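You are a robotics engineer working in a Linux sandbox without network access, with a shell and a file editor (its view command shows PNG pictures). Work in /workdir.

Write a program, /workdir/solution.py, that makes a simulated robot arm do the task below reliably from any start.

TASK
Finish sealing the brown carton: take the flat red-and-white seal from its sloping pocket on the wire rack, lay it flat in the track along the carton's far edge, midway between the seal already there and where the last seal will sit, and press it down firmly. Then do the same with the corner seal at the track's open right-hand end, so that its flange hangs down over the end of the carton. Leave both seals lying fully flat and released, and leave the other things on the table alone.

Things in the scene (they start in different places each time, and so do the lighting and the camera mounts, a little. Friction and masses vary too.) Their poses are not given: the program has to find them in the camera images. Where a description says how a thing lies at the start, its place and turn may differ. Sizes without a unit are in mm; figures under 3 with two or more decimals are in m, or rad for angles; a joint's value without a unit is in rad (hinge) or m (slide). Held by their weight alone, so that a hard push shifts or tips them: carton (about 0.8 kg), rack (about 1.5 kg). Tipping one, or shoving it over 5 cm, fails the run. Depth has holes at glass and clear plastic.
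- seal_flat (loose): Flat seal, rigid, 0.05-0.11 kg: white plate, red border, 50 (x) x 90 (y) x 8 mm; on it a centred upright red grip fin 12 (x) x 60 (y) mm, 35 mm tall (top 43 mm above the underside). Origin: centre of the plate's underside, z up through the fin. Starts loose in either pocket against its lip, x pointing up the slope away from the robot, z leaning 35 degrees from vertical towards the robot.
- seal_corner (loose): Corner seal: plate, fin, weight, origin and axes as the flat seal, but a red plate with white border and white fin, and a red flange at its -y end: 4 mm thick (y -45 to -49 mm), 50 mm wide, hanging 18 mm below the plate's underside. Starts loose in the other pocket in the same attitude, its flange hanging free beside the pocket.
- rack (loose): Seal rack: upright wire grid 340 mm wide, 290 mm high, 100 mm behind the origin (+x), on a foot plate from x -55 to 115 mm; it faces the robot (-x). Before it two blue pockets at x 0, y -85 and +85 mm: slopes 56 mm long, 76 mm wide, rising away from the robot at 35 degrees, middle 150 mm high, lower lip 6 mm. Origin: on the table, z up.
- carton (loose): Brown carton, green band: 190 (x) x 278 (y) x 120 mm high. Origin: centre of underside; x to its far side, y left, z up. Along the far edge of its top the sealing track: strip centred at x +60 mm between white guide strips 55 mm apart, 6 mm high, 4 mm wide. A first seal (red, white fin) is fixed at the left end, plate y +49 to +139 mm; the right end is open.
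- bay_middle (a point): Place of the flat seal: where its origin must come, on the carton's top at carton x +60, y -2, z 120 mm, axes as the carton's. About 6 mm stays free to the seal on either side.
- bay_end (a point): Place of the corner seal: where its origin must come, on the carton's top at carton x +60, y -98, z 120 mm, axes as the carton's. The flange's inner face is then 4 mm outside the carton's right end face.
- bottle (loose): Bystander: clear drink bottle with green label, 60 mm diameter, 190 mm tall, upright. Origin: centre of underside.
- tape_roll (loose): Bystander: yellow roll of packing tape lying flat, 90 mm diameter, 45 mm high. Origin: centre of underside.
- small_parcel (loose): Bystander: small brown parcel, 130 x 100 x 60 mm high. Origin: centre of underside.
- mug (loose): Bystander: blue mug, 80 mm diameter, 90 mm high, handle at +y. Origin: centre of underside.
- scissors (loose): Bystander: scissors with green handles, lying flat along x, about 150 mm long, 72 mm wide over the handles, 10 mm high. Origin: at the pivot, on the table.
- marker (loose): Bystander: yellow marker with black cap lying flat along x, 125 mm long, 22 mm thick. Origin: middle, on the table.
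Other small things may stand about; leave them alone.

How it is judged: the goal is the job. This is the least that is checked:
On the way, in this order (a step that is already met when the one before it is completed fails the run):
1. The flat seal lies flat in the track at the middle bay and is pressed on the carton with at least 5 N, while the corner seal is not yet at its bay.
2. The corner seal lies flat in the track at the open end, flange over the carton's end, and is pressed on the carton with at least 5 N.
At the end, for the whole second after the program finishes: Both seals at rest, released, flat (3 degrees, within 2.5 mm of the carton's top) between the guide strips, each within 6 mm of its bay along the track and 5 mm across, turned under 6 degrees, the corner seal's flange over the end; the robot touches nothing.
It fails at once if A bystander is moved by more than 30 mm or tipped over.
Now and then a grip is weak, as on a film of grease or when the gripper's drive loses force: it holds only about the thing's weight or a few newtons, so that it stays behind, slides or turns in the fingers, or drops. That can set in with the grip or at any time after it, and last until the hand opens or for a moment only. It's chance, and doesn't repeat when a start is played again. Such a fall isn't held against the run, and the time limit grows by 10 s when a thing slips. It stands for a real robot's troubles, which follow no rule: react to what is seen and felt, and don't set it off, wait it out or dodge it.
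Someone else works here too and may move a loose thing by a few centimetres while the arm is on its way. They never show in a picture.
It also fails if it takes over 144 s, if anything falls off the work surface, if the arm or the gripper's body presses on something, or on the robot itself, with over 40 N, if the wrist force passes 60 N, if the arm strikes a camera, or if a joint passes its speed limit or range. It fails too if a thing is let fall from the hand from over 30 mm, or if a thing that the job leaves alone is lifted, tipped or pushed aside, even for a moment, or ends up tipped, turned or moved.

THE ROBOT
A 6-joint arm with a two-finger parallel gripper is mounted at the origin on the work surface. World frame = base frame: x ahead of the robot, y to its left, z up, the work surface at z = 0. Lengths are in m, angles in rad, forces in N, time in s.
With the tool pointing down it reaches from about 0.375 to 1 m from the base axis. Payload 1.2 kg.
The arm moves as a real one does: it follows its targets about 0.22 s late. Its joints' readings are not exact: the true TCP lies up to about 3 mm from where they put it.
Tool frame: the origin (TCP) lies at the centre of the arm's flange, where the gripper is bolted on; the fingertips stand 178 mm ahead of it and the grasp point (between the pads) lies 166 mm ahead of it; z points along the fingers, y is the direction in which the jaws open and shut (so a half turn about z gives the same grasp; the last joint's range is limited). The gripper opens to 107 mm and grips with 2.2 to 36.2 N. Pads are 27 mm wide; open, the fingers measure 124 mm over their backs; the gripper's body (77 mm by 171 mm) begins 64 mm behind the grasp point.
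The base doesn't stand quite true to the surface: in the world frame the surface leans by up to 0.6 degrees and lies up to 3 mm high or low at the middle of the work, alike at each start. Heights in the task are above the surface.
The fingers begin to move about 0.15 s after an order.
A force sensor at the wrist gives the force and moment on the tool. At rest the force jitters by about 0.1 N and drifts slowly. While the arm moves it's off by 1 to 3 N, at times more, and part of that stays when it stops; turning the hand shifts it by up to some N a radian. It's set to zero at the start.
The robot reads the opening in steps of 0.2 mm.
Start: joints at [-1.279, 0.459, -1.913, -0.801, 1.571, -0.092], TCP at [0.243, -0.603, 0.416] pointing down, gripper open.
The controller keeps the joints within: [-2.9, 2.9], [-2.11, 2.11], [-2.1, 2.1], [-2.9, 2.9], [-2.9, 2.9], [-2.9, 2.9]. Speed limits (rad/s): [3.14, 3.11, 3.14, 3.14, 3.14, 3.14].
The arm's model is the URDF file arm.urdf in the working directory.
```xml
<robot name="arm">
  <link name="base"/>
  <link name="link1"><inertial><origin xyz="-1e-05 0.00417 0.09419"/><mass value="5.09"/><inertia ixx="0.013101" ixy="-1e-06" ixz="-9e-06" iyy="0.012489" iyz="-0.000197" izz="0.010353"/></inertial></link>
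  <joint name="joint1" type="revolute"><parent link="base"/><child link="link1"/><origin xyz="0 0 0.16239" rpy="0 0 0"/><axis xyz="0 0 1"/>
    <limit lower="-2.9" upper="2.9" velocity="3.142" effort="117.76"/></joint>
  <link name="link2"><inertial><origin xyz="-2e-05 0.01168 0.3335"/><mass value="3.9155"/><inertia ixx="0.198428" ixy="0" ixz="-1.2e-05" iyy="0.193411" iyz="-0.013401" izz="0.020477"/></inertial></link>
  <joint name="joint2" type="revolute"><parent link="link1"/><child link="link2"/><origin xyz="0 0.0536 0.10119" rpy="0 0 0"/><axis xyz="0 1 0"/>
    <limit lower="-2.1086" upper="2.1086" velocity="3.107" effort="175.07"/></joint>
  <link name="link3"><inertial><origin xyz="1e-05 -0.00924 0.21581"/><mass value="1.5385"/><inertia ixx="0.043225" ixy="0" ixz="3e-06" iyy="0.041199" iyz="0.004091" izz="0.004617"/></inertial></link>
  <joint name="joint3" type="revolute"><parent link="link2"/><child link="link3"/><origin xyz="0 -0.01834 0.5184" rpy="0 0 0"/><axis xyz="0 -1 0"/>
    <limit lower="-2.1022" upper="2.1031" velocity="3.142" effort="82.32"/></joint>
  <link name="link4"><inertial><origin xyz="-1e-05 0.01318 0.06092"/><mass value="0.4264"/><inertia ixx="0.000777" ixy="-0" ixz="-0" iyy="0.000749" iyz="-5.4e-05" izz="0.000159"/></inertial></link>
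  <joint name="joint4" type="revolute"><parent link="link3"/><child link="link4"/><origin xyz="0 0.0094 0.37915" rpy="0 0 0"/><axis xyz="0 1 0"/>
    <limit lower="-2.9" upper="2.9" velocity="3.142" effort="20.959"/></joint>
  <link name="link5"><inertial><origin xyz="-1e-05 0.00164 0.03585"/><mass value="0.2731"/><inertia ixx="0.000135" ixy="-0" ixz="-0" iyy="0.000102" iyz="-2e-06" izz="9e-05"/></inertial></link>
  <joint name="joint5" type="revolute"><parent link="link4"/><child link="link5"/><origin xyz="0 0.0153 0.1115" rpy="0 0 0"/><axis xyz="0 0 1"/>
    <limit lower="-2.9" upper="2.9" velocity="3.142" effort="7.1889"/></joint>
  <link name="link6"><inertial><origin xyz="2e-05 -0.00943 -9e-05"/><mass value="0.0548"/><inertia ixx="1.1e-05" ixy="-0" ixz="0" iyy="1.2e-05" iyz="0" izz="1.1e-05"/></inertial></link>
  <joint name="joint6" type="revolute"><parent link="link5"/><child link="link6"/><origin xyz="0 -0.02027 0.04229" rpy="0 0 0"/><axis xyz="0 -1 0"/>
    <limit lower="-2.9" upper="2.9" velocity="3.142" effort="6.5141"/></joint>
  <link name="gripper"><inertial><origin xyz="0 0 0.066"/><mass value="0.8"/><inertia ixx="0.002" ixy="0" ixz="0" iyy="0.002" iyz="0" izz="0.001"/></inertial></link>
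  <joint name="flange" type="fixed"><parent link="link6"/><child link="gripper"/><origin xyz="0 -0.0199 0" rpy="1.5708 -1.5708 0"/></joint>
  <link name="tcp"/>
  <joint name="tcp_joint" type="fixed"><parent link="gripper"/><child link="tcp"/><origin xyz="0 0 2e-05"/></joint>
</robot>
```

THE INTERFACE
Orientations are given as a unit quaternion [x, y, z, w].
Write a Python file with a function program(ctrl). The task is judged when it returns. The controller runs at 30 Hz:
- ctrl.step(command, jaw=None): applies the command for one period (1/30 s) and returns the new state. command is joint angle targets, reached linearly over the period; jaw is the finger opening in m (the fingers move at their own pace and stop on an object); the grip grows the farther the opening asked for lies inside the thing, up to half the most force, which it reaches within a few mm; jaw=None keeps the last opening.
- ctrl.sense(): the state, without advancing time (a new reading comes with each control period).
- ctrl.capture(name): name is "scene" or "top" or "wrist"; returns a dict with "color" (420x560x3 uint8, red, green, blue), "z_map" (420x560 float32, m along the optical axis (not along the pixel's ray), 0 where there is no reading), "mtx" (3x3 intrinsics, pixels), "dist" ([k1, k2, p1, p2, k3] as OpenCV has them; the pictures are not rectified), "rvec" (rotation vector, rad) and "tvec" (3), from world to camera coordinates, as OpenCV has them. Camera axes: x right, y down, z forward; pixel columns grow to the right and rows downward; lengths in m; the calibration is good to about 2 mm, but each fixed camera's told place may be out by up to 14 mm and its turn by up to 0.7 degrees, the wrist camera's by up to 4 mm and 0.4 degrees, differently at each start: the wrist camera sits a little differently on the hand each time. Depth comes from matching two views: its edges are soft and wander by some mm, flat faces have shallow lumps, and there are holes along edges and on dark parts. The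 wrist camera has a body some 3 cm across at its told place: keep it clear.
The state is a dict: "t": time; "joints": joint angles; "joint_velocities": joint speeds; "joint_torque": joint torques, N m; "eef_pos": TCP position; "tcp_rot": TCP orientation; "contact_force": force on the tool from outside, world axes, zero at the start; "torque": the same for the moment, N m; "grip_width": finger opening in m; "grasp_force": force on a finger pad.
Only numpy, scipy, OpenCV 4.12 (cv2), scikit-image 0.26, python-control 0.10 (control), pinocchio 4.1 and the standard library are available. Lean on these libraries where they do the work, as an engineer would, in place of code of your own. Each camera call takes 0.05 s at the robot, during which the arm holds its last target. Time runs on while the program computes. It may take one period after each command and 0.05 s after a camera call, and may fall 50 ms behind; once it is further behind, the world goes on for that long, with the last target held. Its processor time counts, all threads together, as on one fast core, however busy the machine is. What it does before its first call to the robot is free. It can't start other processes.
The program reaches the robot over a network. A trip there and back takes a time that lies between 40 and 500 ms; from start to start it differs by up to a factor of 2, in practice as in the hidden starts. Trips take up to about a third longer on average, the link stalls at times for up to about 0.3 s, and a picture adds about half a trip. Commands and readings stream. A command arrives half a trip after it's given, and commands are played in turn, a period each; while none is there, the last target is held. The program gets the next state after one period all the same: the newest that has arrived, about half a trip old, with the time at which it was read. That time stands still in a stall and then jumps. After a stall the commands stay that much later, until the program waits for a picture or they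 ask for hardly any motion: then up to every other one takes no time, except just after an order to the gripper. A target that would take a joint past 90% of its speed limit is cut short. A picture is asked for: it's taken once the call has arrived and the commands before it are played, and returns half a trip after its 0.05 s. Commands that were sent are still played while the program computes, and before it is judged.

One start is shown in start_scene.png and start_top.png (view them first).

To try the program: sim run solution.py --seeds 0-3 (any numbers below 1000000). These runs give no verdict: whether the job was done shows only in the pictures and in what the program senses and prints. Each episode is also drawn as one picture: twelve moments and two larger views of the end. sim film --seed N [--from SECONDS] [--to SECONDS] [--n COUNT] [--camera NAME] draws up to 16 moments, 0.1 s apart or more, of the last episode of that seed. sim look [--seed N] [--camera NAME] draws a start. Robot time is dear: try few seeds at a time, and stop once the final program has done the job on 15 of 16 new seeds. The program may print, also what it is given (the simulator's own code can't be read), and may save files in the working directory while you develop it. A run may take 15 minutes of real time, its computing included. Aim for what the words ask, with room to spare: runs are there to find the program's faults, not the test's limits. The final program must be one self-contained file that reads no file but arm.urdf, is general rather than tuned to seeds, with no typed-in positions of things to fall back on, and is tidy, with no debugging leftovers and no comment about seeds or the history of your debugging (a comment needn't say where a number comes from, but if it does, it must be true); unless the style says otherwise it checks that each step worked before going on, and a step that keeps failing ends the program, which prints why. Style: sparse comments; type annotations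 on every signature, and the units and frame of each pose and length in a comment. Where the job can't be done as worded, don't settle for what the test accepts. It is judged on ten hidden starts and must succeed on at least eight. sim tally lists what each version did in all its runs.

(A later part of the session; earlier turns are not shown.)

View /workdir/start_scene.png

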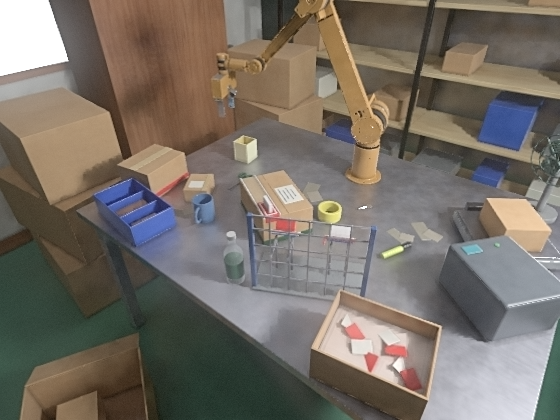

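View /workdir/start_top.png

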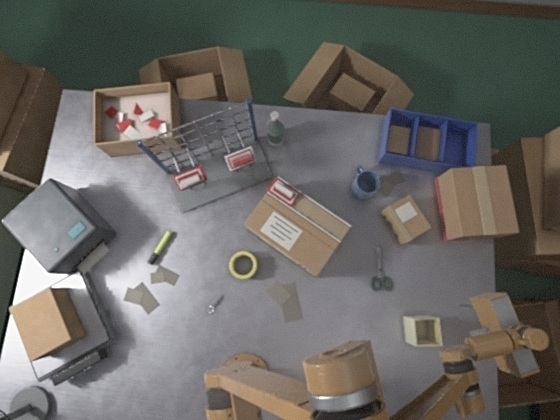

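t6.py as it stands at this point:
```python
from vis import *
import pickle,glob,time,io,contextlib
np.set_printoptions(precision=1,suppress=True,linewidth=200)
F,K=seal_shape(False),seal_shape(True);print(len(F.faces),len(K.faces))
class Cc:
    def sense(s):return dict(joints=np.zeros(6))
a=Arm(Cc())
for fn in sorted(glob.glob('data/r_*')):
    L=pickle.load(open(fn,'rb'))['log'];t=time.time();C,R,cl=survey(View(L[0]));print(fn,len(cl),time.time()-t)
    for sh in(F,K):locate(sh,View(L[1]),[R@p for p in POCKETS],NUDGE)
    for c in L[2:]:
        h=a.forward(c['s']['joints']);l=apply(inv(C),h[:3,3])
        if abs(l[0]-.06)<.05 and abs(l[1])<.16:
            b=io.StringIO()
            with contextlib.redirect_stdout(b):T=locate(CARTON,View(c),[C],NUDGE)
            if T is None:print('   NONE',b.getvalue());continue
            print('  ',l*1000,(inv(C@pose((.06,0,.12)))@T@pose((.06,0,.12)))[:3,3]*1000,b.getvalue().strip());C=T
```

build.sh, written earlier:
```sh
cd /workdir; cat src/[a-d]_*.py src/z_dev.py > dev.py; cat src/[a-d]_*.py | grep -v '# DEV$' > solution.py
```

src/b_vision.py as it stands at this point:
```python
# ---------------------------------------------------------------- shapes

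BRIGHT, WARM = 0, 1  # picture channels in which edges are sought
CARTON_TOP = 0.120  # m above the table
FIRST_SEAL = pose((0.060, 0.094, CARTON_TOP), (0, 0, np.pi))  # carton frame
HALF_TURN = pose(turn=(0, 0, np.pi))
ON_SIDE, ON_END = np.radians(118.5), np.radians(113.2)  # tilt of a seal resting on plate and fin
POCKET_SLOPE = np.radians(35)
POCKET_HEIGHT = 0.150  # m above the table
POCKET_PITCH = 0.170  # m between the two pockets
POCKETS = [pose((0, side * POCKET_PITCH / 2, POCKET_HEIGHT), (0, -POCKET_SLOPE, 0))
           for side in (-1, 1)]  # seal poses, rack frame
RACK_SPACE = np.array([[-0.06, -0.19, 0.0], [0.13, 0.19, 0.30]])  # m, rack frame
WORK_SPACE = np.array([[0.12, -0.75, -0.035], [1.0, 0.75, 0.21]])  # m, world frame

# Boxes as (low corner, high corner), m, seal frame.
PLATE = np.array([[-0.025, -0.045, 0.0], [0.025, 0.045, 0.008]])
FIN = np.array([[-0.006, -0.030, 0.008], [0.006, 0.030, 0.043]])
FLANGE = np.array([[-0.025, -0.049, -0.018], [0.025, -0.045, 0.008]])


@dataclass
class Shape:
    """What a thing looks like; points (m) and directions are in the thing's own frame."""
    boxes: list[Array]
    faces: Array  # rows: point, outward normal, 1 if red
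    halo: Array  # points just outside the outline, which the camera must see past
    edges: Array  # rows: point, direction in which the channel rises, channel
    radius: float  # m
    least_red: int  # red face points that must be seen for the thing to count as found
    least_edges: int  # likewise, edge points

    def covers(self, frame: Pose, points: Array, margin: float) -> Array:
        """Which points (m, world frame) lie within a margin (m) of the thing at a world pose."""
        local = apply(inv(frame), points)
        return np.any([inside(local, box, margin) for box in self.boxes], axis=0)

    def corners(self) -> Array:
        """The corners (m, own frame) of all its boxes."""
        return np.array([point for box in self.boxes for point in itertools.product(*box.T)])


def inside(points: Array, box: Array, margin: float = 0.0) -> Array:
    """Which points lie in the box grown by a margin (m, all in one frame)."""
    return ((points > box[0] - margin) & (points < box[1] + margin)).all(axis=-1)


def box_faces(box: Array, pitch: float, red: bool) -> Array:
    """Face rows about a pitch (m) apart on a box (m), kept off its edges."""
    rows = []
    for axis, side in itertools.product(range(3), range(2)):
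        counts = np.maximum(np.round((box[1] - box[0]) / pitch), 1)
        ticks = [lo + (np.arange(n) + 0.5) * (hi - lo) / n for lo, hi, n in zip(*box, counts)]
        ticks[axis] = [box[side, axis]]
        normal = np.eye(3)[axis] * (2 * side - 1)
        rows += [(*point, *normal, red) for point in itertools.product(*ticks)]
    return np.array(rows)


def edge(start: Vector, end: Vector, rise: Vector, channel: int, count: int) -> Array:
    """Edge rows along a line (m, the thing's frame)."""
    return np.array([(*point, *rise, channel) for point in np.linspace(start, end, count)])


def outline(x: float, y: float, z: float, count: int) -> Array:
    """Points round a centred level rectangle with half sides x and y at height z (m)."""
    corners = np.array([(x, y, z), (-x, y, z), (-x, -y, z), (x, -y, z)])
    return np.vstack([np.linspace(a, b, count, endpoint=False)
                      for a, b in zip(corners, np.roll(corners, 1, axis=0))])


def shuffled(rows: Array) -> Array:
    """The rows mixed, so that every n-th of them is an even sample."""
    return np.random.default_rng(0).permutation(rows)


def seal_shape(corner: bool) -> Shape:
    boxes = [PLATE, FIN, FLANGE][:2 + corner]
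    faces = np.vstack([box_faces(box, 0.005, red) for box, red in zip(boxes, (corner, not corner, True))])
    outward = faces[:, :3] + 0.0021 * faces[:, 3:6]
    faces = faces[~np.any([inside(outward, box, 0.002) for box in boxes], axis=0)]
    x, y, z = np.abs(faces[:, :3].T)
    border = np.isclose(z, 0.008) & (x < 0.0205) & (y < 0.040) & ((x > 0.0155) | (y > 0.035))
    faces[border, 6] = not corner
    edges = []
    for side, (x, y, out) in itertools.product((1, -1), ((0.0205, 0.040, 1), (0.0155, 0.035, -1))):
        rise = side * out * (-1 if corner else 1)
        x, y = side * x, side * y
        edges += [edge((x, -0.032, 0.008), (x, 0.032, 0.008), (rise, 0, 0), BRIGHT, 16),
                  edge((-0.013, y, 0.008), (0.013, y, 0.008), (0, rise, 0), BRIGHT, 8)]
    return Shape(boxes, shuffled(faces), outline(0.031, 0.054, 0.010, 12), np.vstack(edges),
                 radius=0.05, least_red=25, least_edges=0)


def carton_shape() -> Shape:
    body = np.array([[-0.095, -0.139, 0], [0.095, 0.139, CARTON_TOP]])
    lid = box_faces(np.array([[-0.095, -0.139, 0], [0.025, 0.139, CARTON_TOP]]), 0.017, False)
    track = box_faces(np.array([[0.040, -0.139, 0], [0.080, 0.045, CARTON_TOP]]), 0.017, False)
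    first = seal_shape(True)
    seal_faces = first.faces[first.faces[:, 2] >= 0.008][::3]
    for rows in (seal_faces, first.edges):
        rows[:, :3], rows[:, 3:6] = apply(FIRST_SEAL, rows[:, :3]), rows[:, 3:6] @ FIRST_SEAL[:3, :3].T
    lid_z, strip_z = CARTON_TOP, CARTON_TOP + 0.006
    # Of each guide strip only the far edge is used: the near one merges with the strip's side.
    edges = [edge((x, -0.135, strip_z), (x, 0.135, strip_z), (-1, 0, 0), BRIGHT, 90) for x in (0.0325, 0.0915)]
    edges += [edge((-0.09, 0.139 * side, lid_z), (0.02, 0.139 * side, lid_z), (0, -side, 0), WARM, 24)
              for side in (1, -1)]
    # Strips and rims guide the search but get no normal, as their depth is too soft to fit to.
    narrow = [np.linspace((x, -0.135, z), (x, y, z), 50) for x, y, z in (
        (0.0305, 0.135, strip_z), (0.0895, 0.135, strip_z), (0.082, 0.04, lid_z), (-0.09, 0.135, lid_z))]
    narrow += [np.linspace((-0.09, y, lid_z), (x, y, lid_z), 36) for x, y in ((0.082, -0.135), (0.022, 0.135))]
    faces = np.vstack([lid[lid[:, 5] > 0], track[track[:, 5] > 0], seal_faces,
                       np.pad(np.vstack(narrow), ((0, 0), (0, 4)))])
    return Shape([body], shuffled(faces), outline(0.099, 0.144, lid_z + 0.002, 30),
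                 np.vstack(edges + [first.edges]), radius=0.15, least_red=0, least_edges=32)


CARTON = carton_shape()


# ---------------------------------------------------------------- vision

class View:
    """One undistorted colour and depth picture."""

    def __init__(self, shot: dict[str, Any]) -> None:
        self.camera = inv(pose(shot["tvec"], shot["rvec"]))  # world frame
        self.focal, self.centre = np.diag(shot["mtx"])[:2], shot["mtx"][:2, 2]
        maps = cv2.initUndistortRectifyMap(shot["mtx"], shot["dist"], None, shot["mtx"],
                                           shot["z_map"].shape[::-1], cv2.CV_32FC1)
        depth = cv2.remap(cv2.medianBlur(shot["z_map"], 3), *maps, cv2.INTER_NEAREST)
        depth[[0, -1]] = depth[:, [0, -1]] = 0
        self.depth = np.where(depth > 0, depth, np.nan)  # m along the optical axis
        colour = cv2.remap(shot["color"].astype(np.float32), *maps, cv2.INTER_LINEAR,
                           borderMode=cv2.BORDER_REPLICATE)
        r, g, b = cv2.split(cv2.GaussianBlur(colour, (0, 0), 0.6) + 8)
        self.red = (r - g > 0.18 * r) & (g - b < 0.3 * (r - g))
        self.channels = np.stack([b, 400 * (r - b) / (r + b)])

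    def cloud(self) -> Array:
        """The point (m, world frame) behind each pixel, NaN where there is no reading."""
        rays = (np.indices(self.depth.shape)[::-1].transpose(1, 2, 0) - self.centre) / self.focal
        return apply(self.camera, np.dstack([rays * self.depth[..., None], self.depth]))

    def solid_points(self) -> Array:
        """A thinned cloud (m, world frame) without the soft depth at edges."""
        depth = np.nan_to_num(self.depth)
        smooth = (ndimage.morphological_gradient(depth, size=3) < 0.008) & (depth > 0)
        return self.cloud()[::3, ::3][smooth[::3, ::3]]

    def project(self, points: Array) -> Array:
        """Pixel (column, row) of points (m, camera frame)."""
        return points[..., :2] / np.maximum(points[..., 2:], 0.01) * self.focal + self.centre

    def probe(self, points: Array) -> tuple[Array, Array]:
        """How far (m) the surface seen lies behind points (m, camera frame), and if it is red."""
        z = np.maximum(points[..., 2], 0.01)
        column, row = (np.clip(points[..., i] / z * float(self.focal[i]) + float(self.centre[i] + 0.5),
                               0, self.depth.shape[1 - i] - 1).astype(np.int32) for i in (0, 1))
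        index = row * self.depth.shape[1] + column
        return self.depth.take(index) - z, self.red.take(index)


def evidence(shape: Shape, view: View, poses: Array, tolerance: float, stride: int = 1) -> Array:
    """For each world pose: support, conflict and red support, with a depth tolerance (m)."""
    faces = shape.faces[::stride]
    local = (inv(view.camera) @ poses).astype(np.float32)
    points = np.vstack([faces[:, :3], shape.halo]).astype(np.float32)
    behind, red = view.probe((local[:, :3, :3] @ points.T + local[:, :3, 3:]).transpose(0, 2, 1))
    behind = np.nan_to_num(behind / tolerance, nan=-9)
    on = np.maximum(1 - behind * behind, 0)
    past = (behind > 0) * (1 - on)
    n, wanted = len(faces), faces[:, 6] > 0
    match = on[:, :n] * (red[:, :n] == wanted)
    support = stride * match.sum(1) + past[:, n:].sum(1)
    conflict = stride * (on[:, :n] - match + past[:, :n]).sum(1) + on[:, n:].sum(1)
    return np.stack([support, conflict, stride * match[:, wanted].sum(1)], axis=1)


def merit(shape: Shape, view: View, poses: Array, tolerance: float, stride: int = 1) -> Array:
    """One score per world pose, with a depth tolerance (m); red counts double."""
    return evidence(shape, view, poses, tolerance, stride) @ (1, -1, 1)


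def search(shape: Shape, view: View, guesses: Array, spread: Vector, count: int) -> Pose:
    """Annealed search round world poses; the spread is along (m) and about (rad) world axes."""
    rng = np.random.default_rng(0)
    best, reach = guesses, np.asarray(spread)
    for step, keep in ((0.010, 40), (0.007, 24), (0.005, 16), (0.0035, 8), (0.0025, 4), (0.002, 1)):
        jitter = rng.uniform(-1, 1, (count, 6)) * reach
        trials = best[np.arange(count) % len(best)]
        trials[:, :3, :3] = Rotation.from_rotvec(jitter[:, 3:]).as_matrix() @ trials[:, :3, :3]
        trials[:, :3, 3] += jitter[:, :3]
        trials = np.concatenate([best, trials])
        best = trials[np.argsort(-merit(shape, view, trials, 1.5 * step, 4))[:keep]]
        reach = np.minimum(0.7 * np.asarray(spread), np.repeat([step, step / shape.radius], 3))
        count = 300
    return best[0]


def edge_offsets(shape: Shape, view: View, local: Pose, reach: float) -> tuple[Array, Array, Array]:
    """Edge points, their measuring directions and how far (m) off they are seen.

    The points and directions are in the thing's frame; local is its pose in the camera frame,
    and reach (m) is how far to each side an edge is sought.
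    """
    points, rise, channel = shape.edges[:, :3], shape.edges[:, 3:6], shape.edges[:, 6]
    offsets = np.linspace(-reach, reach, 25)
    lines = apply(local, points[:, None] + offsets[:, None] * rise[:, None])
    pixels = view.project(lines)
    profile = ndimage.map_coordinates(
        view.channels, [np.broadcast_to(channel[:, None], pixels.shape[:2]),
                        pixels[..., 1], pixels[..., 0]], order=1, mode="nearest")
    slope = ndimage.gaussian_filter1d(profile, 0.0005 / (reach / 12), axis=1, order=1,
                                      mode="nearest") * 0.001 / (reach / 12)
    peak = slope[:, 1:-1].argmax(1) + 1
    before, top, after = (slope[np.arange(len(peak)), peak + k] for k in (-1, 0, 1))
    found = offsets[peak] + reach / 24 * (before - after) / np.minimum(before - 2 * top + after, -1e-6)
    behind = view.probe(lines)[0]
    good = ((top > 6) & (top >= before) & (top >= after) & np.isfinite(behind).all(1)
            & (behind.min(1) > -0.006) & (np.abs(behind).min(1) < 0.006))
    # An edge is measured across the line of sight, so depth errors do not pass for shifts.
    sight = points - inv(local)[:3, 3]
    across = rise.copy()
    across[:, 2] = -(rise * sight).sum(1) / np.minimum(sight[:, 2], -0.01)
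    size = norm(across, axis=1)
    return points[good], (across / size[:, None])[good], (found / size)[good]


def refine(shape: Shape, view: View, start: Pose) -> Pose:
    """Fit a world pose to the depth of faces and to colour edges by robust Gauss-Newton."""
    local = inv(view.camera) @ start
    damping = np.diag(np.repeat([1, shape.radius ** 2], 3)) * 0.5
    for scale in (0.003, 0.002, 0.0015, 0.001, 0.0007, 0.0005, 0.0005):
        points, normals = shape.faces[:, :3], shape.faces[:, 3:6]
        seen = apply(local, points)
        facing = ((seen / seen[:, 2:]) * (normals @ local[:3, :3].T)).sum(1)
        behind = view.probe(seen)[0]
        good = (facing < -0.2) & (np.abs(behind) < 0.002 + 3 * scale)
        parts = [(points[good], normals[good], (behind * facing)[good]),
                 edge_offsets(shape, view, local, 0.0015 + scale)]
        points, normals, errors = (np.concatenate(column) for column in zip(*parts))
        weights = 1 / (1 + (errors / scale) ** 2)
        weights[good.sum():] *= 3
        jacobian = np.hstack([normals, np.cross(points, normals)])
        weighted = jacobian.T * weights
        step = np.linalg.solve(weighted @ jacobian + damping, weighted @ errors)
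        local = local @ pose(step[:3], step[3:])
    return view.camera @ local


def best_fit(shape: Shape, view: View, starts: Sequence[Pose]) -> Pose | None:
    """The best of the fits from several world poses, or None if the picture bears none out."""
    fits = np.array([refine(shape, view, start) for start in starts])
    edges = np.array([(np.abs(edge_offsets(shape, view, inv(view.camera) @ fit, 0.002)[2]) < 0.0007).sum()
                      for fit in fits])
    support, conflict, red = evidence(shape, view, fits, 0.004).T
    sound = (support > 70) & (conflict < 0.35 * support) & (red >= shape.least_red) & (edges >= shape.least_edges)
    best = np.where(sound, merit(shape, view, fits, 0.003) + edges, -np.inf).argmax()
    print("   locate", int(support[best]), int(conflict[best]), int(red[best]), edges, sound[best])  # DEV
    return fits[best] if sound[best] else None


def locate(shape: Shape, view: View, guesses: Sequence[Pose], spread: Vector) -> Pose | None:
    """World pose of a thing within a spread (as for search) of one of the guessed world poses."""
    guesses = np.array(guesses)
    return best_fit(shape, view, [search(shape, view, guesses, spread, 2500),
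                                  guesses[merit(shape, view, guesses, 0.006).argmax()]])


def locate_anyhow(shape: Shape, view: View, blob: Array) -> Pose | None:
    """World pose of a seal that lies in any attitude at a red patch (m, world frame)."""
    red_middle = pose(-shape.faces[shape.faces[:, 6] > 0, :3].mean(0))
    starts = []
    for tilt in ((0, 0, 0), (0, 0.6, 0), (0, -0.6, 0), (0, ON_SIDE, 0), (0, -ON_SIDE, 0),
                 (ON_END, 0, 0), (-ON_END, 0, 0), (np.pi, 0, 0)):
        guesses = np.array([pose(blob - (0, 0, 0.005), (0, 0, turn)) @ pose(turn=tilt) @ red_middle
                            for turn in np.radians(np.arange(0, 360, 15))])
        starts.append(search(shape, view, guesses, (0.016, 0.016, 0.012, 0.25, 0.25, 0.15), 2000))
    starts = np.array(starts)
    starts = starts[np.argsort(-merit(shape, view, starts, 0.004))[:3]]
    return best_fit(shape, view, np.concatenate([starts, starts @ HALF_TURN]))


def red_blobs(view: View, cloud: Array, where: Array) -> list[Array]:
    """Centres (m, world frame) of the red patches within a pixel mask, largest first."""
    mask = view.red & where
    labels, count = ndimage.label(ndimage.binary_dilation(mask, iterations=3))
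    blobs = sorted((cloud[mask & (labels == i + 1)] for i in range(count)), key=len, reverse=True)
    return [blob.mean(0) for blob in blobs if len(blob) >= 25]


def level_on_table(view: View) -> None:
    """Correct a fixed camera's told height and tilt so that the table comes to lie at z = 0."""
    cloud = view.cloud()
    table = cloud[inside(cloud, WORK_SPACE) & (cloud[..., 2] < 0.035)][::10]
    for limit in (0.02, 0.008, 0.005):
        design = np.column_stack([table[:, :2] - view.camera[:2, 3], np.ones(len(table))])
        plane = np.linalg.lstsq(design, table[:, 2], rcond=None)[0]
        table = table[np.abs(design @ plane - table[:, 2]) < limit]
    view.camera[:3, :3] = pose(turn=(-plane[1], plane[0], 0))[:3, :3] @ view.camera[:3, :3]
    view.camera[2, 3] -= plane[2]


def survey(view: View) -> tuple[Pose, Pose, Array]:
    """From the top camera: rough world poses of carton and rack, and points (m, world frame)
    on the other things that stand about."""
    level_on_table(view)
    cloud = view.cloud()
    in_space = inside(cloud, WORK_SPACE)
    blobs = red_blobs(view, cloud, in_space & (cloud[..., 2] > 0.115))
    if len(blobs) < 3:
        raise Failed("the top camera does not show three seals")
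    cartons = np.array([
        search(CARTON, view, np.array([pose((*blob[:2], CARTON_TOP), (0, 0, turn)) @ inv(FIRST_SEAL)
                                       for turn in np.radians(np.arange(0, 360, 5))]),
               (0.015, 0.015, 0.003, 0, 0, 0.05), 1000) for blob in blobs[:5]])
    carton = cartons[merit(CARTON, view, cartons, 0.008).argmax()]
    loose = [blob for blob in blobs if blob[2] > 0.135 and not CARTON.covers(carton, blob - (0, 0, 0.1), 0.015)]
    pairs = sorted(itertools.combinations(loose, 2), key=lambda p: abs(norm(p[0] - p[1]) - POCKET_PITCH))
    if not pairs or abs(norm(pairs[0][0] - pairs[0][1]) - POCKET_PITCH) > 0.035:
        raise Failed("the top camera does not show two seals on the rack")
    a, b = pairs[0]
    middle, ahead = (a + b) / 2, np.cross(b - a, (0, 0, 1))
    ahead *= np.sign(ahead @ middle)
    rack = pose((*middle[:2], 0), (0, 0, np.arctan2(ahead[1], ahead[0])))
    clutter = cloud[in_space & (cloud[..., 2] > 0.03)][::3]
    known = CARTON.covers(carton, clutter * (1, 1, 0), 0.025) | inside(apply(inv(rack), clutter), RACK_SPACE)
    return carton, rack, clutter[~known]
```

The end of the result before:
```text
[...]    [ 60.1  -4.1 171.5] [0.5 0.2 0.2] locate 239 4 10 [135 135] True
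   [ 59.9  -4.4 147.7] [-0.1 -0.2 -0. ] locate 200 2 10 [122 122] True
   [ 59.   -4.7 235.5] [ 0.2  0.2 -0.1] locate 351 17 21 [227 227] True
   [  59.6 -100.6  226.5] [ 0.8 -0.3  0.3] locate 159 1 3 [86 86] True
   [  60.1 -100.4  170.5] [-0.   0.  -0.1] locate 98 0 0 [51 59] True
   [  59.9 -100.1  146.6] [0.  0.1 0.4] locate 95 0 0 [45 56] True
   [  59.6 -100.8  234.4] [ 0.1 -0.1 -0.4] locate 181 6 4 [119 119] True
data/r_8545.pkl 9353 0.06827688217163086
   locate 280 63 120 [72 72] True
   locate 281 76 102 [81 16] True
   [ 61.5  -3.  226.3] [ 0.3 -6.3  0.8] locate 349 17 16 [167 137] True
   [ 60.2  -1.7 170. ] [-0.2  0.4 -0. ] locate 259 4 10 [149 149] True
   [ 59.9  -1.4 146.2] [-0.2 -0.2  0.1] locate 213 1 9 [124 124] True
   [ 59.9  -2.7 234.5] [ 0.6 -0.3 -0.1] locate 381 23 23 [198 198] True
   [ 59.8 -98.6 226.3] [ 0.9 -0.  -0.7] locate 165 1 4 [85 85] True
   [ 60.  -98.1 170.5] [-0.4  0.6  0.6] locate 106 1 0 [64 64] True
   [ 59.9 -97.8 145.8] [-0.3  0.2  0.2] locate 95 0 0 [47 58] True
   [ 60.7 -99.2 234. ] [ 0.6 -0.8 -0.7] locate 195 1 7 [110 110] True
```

```bash
cd /workdir; cat > t7.py <<'E'
from vis import *
import pickle,glob
F,K=seal_shape(False),seal_shape(True)
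for fn in sorted(glob.glob('data/r_*'))[:5]:
    L=pickle.load(open(fn,'rb'))['log'];C,R,cl=survey(View(L[0]));v=View(L[1])
    for sh in(F,K):
      for p in POCKETS:
        T=refine(sh,v,search(sh,v,np.array([R@p]),NUDGE,2500))
        b,r=v.probe(apply(inv(v.camera)@T,sh.faces[:,:3]));b=np.nan_to_num(b/.004,nan=-9);on=np.maximum(1-b*b,0)
        print(evidence(sh,v,T[None],.004).astype(int),'past',int(((b>0)*(1-on)).sum()),'far past',(b>1).sum(),'wrong red',int((on*(r&(sh.faces[:,6]==0))).sum()),'missing red',int((on*(~r&(sh.faces[:,6]==1))).sum()))
E
python3 t7.py
```

```text
[[61 59 14]] past 54 far past 44 wrong red 0 missing red 5
[[278  68 125]] past 63 far past 42 wrong red 0 missing red 5
[[291  76 111]] past 72 far past 49 wrong red 3 missing red 0
[[35  6  0]] past 5 far past 5 wrong red 0 missing red 0
[[268  64 122]] past 47 far past 30 wrong red 0 missing red 16
[[105 245  33]] past 156 far past 150 wrong red 49 missing red 37
[[64 36  0]] past 31 far past 24 wrong red 4 missing red 0
[[251  98 118]] past 48 far past 26 wrong red 50 missing red 0
[[64 46 17]] past 44 far past 37 wrong red 0 missing red 1
[[276  77 114]] past 74 far past 49 wrong red 0 missing red 3
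[[278  60 104]] past 52 far past 29 wrong red 6 missing red 0
[[38  8  0]] past 7 far past 7 wrong red 0 missing red 0
[[265  80 113]] past 75 far past 48 wrong red 0 missing red 4
[[52 56 10]] past 38 far past 35 wrong red 0 missing red 17
[[42  3  0]] past 2 far past 2 wrong red 0 missing red 0
[[301  51 129]] past 44 far past 26 wrong red 4 missing red 2
[[55 53 12]] past 39 far past 33 wrong red 0 missing red 12
[[272  64 121]] past 62 far past 37 wrong red 0 missing red 2
[[290  61 112]] past 53 far past 36 wrong red 5 missing red 1
[[44  8  0]] past 6 far past 6 wrong red 0 missing red 1
```

```bash
cd /workdir; python3 - <<'E'
s=open('src/b_vision.py').read()
def rep(a,b):
    global s
    assert s.count(a)==1,a
    s=s.replace(a,b)
rep('''    on = np.maximum(1 - behind * behind, 0)
    past = (behind > 0) * (1 - on)
    n, wanted = len(faces), faces[:, 6] > 0
''','''    n, normals, wanted = len(faces), faces[:, 3:6], faces[:, 6] > 0
    eyes = -np.einsum("nij,ni->nj", local[:, :3, :3], local[:, :3, 3])
    facing = (eyes @ normals.T - (faces[:, :3] * normals).sum(1)) / norm(eyes, axis=1, keepdims=True)
    behind[:, :n][facing < 0.2 * norm(normals, axis=1)] = -9
    on = np.maximum(1 - behind * behind, 0)
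    past = (behind > 0) * (1 - on)
''')
rep("conflict < 0.35 * support","conflict < 0.4 * support")
open('src/b_vision.py','w').write(s)
E
sh build.sh; cp dev.py vis.py; python3 t7.py; python3 t6.py | grep -c True;python3 t6.py | grep -E "NONE|False"
cat > t8.py <<'E'
# offline kinematic check of planning and routes over random layouts
from vis import *
import time
class Cc:
    q=np.array([-1.279, 0.459, -1.913, -0.801, 1.571, -0.092])
    def __init__(s):s.log=[]
    def sense(s):return dict(joints=s.q,t=len(s.log)/30,grip_width=.06,contact_force=np.zeros(3))
    def step(s,q,jaw=None):s.q=q;s.log.append(q);return s.sense()
rng=np.random.default_rng(0);sh=seal_shape(False),seal_shape(True)
def mk(rack,carton):
    j=Job.__new__(Job);j.arm=Arm(Cc());j.arm.eye=np.array([.0765,-.021,-.145]);j.rack=rack;j.carton=carton;j.clutter=np.empty((0,3));j.nearby=np.empty((0,3));j.grip=fin_grip(0)
    k=rng.integers(2)
    j.seals=[Seal('f',sh[0],pose((.06,-.002,.12)),rack@POCKETS[k]),Seal('c',sh[1],pose((.06,-.098,.12)),rack@POCKETS[1-k])];return j
if __name__=='__main__':
  n=0;stats=[]
  while n<120:
    rack=pose((rng.uniform(.46,.66),rng.uniform(.13,.24),-.006),(0,0,rng.uniform(-.28,.55)))
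    carton=pose((rng.uniform(.42,.64),rng.uniform(-.28,-.1),0),(0,0,rng.uniform(-.8,-.24)))
    if inside(apply(inv(rack),apply(carton,box_faces(CARTON.boxes[0],.02,0)[:,:3])),RACK_SPACE,.02).any():continue
    n+=1;j=mk(rack,carton);a=j.arm
    try:
        a.flip_wrist(a.leaned(backed(rack@pose((0,0,.15),(0,-POCKET_SLOPE,0))@j.grip.hand,.2)))
        low=min(a.forward(q)[2,3] for q in a.ctrl.log)
        for s in j.seals:
            t=time.time();g=j.grip=j.choose_grip(s);dt=time.time()-t;h=s.pose@g.hand
            P=j.obstacles(s)
            for d in(.09,.04):j.travel(a.leaned(backed(h,d)))
            a.move(h);a.move(raised(h,.015));i0=len(a.ctrl.log);a.held_width=.06;a.move(a.leaned(backed(a.hand,.055)))
            sl=j.bay_slack(s,g)
            if sl<.012:
                print(n,'stage',round(norm(s.pose[:2,3]),3),round(norm((carton@s.bay)[:2,3]),3),round(dt,2));p=j.resting_place(s,[g])[0];break
            j.travel(a.leaned(raised(carton@s.bay@g.hand,.08)));i1=len(a.ctrl.log)
            from scipy.spatial import cKDTree
            tree=cKDTree(P);cl=min(tree.query(apply(a.forward(q)@inv(g.hand),s.shape.faces[::2,:3]))[0].min() for q in a.ctrl.log[i0+20:i1:3])
            a.move(a.leaned(carton@s.bay@pose((0,-.03,.03))@g.hand));a.move(raised(carton@s.bay@g.hand,.024));a.move(carton@s.bay@g.hand)
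            a.held_width=0;a.move(a.leaned(raised(a.hand,.09)));s.pose=carton@s.bay
            stats.append((cl,dt,sl,low,np.abs(np.diff(a.ctrl.log,axis=0)).max()*30,len(a.ctrl.log)/30))
        G=apply(rack,box_faces(np.array([[0.097,-0.175,0],[0.103,0.175,0.29]]),.015,False)[:,:3])
        hit=[i for i,q in enumerate(a.ctrl.log) if i>110 and i%4==0 and a.touches(a.forward(q),.082,G)]
        hit+=[i for i,q in enumerate(a.ctrl.log[:130]) if inside(apply(inv(a.forward(q)),G),np.array([[-.12,-.11,-.22],[.12,.11,.04]])).any()]
        if hit:print(n,'hit',hit)
    except Failed as e:print(n,'FAILED',e,rack[:2,3],carton[:2,3])
  s=np.array(stats);print(s.min(0),s.mean(0),s.max(0))
E
python3 t8.py
```

```text
[[116  53  25]] past 212 far past 198 wrong red 7 missing red 21
[[196  10  74]] past 58 far past 38 wrong red 0 missing red 6
[[191   6  75]] past 72 far past 49 wrong red 3 missing red 0
[[43 76  0]] past 135 far past 132 wrong red 18 missing red 0
[[174   3  62]] past 48 far past 30 wrong red 0 missing red 16
[[111  53  25]] past 182 far past 169 wrong red 21 missing red 21
[[110  77  38]] past 231 far past 217 wrong red 19 missing red 20
[[188   2  79]] past 48 far past 26 wrong red 50 missing red 0
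[[116  53  25]] past 183 far past 172 wrong red 13 missing red 22
[[201   8  75]] past 74 far past 49 wrong red 0 missing red 3
[[188   4  74]] past 52 far past 29 wrong red 6 missing red 0
[[115  99  37]] past 174 far past 172 wrong red 21 missing red 44
[[178   3  63]] past 75 far past 48 wrong red 0 missing red 4
[[113  54  26]] past 181 far past 169 wrong red 18 missing red 21
[[119  68  38]] past 176 far past 172 wrong red 23 missing red 32
[[190   1  79]] past 44 far past 26 wrong red 4 missing red 2
[[118  53  28]] past 194 far past 178 wrong red 15 missing red 22
[[191  11  71]] past 62 far past 37 wrong red 0 missing red 2
[[193   3  78]] past 53 far past 36 wrong red 5 missing red 1
[[115  97  41]] past 175 far past 170 wrong red 20 missing red 39
78
8 stage 0.527 0.766 0.11
11 stage 0.493 0.753 0.14
[1.85581085e-02 1.21915340e-02 6.61549318e-02 2.49799466e-01
 1.58592337e+00 1.28666667e+01] [3.61623107e-02 1.52060595e-02 2.96848734e-01 2.49799856e-01
 1.59389555e+00 2.12914566e+01] [4.55823561e-02 2.01451778e-02 5.41094905e-01 2.49800246e-01
 1.60058695e+00 3.25666667e+01]
```

```bash
cd /workdir; sed -i 's/conflict < 0.4 \* support/conflict < 0.25 * support/' src/b_vision.py; sh build.sh; sim run dev.py --seeds 6-9 > o.txt; grep -vE "locate.*True|drawn|seen 0.000" o.txt
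```

```text
seed 6: ran (89.4 s, 0.68 s of it while the program computed)
  peaks (forces smoothed over 0.04 s; joint_speed as a share of its limit): {'wrist_N': 12.33, 'joint_speed': 0.5}
  printed:
      5.3 s  grip [  0. -11.   0.] [ 0.  0. 28.]
     14.4 s  in hand [-0.1  1.2 -0.1] [ 0.1 -0.3  0.2] 18.1
     20.1 s  in hand [0.  0.1 0.1] [ 0.   0.  -0.1] 18.1
     20.1 s  off [-2.9 15.2 57.4] [ 0.7 -0.2  1.4]
     22.6 s  in hand [0.2 0.1 0.2] [-0.1 -0.2  0.1] 18.1
     22.6 s  off [  0.1 -30.    6.5] [-0.2 -0.2  0.1]
     24.6 s  in hand [ 0.  -0.5 -0. ] [ 0.  -0.  -0.1] 18.1
     24.6 s  off [ 0.3 -0.8 -0.1] [ 0.1 -0.  -0.1]
     31.8 s  in hand [ 0.   0.3 -0.1] [ 0.  -0.2  0. ] 18.1
     31.8 s  off [0.1 0.4 0.1] [ 0.1 -0.1  0.1]
     35.5 s  off [0.2 0.3 0. ] [-0.1  0.1 -0.1]
     35.5 s  flat seal pressed with 12 N and lying in its bay
     35.5 s  grip [ 0. -7.  0.] [ 0.  0. 27.]
     40.3 s  seen 0.0020 0.006
     46.8 s  in hand [-0.3  1.2 -0.1] [-0.  -0.2 -0. ] 18.1
     54.3 s  in hand [-0.1  0.2  0.1] [-0.1  0.4  0.1] 18.1
     54.3 s  off [-1.3 -0.9 56.5] [-0.2  0.2 -0.1]
     56.4 s  in hand [ 0.1 -0.   0.2] [ 0.1  0.  -0. ] 18.1
     56.4 s  off [  0.2 -25.7   6.6] [0.1 0.  0. ]
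     58.3 s  in hand [-0.  -0.4 -0.2] [ 0.1 -0.   0. ] 18.1
     58.3 s  off [ 0.5 -0.7 -0.7] [0.2 0.4 0.1]
     66.1 s  in hand [-0.2  0.3 -0.1] [-0.1  0.3  0. ] 18.1
     66.1 s  off [ 0.1 -4.1 -0.2] [-0.1  0.2  0.1]
     66.1 s  corner seal: it is not flat in its bay
     68.8 s  in hand [ 0.2 -0.1 -0.6] [-0.  -0.3 -0.1] 18.1
     68.8 s  off [-0.6 -0.9 55.3] [-0.1 -0.6 -0.2]
     71.1 s  in hand [0.1 0.3 0.8] [ 0.1 -0.1  0.1] 18.1
     71.1 s  off [  0.2 -25.6   7.2] [-0.  -0.   0.1]
     72.9 s  in hand [-0.1 -0.4 -0.3] [-0.1  0.2 -0.1] 18.1
     72.9 s  off [ 0.2 -4.7 -0.5] [ 0.   0.2 -0. ]
     74.5 s  in hand [ 0.   0.2 -0.1] [-0.  -0.1 -0. ] 18.1
     74.5 s  off [ 0.1  0.  -0.2] [0.1 0.  0. ]
     82.3 s  in hand [-0.   0.   0.1] [0.  0.  0.1] 18.1
     82.3 s  off [ 0.2 -0.  -0.3] [0.1 0.  0.1]
     85.7 s  off [ 0.2  0.2 -0.4] [ 0.2  0.3 -0.2]
     85.7 s  corner seal pressed with 12 N and lying in its bay
     87.7 s  off [0.2 0.1 0.1] [-0.1  0.5  0.1]
     87.7 s  off [ 0.1  0.  -0. ] [0.1 0.4 0.2]
     87.7 s  done: both seals lie flat in their bays
    /workdir/data/r_10541.pkl
seed 7: ran (72.76 s, 0.72 s of it while the program computed)
  peaks (forces smoothed over 0.04 s; joint_speed as a share of its limit): {'wrist_N': 12.06, 'joint_speed': 0.51}
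  printed:
      6.0 s  grip [0. 3. 0.] [ 0.  0. 26.]
     14.6 s  in hand [-0.4 -1.1 -0. ] [0.1 0.2 0.2] 18.1
     21.5 s  in hand [0.1 0.1 0.2] [-0.  -0.2 -0. ] 18.1
     21.5 s  off [-3.1  8.  59. ] [ 0.6 -0.3 -0. ]
     23.8 s  in hand [0.1 0.1 0.1] [0.  0.  0.1] 18.1
     23.8 s  off [  0.3 -30.    6.2] [-0.1 -0.1  0. ]
     25.7 s  in hand [ 0.  -0.3 -0.2] [-0. -0. -0.] 18.1
     25.7 s  off [ 0.3 -0.4 -0.3] [-0.   0.1 -0. ]
     33.0 s  in hand [-0.   0.2  0. ] [-0.1 -0.  -0. ] 18.1
     33.0 s  off [0.2 0.4 0.1] [-0.  0. -0.]
     36.2 s  off [0.  0.3 0.2] [ 0.  0. -0.]
     36.2 s  flat seal pressed with 13 N and lying in its bay
     36.2 s  grip [0. 1. 0.] [ 0.  0. 26.]
     46.4 s  in hand [-0.5 -1.  -0.1] [ 0.   0.6 -0. ] 18.1
     53.0 s  in hand [-0.1  0.2  0.1] [-0.1  0.1 -0. ] 18.1
     53.0 s  off [-0.7 -0.4 56.3] [-0.2  0.1 -0.1]
     55.1 s  in hand [ 0.1 -0.1  0.3] [-0.  -0.1  0. ] 18.1
     55.1 s  off [  0.5 -25.9   6.3] [-0.1  0.   0. ]
     57.0 s  in hand [-0.  -0.3 -0.4] [ 0.  0. -0.] 18.1
     57.0 s  off [ 0.2 -4.6 -0.6] [ 0.3  0.  -0.1]
     58.7 s  in hand [-0.   0.1 -0.2] [ 0.  -0.1 -0. ] 18.1
     58.7 s  off [-0.1 -0.  -0.1] [-0.1 -0.2 -0. ]
     65.8 s  in hand [0.  0.1 0.2] [-0.   0.1  0.1] 18.1
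     65.8 s  off [ 0.2 -0.   0.2] [0.1 0.  0.1]
     69.2 s  off [0.1 0.  0.4] [-0.2 -0.2  0.1]
     69.2 s  corner seal pressed with 13 N and lying in its bay
     71.0 s  off [0.1 0.3 0.1] [-0.1  0.  -0. ]
     71.0 s  off [ 0.3 -0.1  0.4] [-0.2 -0.7  0.1]
     71.0 s  done: both seals lie flat in their bays
    /workdir/data/r_13119.pkl
seed 8: ran (73.63 s, 0.59 s of it while the program computed)
  peaks (forces smoothed over 0.04 s; joint_speed as a share of its limit): {'wrist_N': 12.56, 'joint_speed': 0.5}; upsets: ['carton was moved 16 mm at 21.5 s']
  printed:
      5.6 s  grip [ 0. -3.  0.] [ 0.  0. 26.]
     14.6 s  in hand [-0.2 -1.5  0. ] [ 0.  -0.1  0.1] 18.1
     20.0 s  in hand [0.  0.4 0.2] [-0.1 -0.   0. ] 18.1
     20.0 s  off [ 8.7  3.8 58.5] [ 0.3 -0.2  0.5]
     22.2 s  in hand [ 0.2 -0.1  0.3] [ 0.1  0.1 -0. ] 18.1
     22.2 s  off [ -3.4 -45.3   6.5] [-0.  -0.2 -0. ]
     24.4 s  in hand [-0.  -0.5 -0.4] [ 0.  -0.2  0. ] 18.1
     24.4 s  off [ 0.6 -0.6 -0.3] [ 0.1 -0.1 -0. ]
     31.6 s  in hand [ 0.   0.2 -0.1] [ 0.1 -0.   0. ] 18.1
     31.6 s  off [ 0.2  0.5 -0.1] [0.2 0.1 0.1]
     35.0 s  off [ 0.1  0.3 -0. ] [0.1 0.  0. ]
     35.0 s  flat seal pressed with 13 N and lying in its bay
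     35.0 s  grip [ 0. -3.  0.] [ 0.  0. 26.]
     39.3 s  seen 0.0020 0.007
     45.8 s  in hand [-0.5 -1.2 -0.1] [-0.   0.2  0.1] 18.1
     52.7 s  in hand [-5.7  0.3 -2.5] [ 0.3  6.7 -0.4] 18.1
     52.7 s  off [-7.2  0.2 53.5] [ 0.2  6.5 -0.5]
     54.9 s  in hand [ 0.1 -0.1  0. ] [ 0.  -0.1 -0. ] 18.1
     54.9 s  off [  0.1 -26.8   5.3] [ 0.1  0.1 -0.1]
     57.1 s  in hand [-0.1 -0.3 -0.1] [ 0.   0.3 -0. ] 18.1
     57.1 s  off [ 0.4 -3.7 -0.3] [0.1 0.4 0.1]
     58.7 s  in hand [ 0.1  0.1 -0.1] [ 0.  -0.1  0.1] 18.1
     58.7 s  off [0.  0.  0.1] [-0.2 -0.1  0. ]
     66.3 s  in hand [-0.2  0.   0.2] [-0.   0.3 -0.1] 18.1
     66.3 s  off [ 0.1  0.2 -0.4] [0.2 0.3 0. ]
     69.8 s  off [-0.   0.3 -0.2] [ 0.1  0.3 -0.2]
     69.8 s  corner seal pressed with 14 N and lying in its bay
     71.8 s  off [0.1 0.4 0.2] [-0.1  0.   0.1]
     71.8 s  off [-0.2  0.1  0.3] [-0.2 -0.2  0.3]
     71.8 s  done: both seals lie flat in their bays
    /workdir/data/r_11861.pkl
seed 9: ran (76.85 s, 0.62 s of it while the program computed)
  peaks (forces smoothed over 0.04 s; joint_speed as a share of its limit): {'wrist_N': 11.91, 'joint_speed': 0.5}; upsets: ['carton was moved 22 mm at 22.6 s']
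  printed:
      5.4 s  grip [  0. -11.   0.] [ 0.  0. 28.]
     14.4 s  in hand [ 0.2  1.4 -0.1] [-0.1 -0.3 -0. ] 18.1
     21.2 s  in hand [-0.1 -0.1  0.4] [ 0.2 -0.   0.2] 18.1
     21.2 s  off [14.6 20.4 59.6] [ 0.7 -0.5  0.3]
     23.4 s  in hand [ 0.2  0.4 -0.3] [-0.2  0.2 -0.2] 18.1
     23.4 s  off [ 13.3 -12.3   6.4] [-0.2  0.1 -0.1]
     25.5 s  in hand [-0.  -0.3 -0.1] [ 0.1  0.  -0. ] 18.1
     25.5 s  off [ 0.1 -0.2 -0.2] [ 0.1 -0.  -0. ]
     33.0 s  in hand [-0.1  0.1  0.1] [-0.1  0.1  0.1] 18.1
     33.0 s  off [-0.1  0.5 -0.1] [-0.1  0.2  0.1]
     36.4 s  off [-0.1  0.3  0.1] [ 0.2  0.1 -0. ]
     36.4 s  flat seal pressed with 12 N and lying in its bay
     36.4 s  grip [ 0. -7.  0.] [ 0.  0. 27.]
     42.2 s  seen 0.0012 0.008
     48.9 s  in hand [-0.2  1.6 -0.2] [0.  0.2 0. ] 18.1
     56.3 s  in hand [0.1 0.2 0.2] [-0.  0. -0.] 18.1
     56.3 s  off [-2.  -0.1 56.5] [-0.1 -0.2 -0. ]
     58.5 s  in hand [ 0.2 -0.   0.2] [ 0.  -0.2  0.1] 18.1
     58.5 s  off [  0.1 -26.9   5.9] [0.2 0.2 0.1]
     60.4 s  in hand [-0.1 -0.4 -0.3] [-0.   0.2 -0. ] 18.1
     60.4 s  off [ 0.1 -4.  -0.2] [-0.2  0.1 -0.1]
     62.0 s  in hand [0.  0.2 0. ] [-0.1 -0.1 -0. ] 18.1
     62.0 s  off [ 0.1  0.1 -0.1] [-0.1  0.   0. ]
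     69.7 s  in hand [-0.1  0.  -0. ] [0.1 0.3 0. ] 18.1
     69.7 s  off [-0.1 -0.1 -0.6] [0.2 0.7 0. ]
     73.2 s  off [-0.2  0.2  0.1] [ 0.3 -0.2  0.1]
     73.2 s  corner seal pressed with 12 N and lying in its bay
     75.1 s  off [-0.2  0.1  0.2] [0.1 0.3 0.2]
     75.1 s  off [-0.3  0.   0.2] [0.2 0.1 0.1]
     75.1 s  done: both seals lie flat in their bays
    /workdir/data/r_5378.pkl
4 run
```

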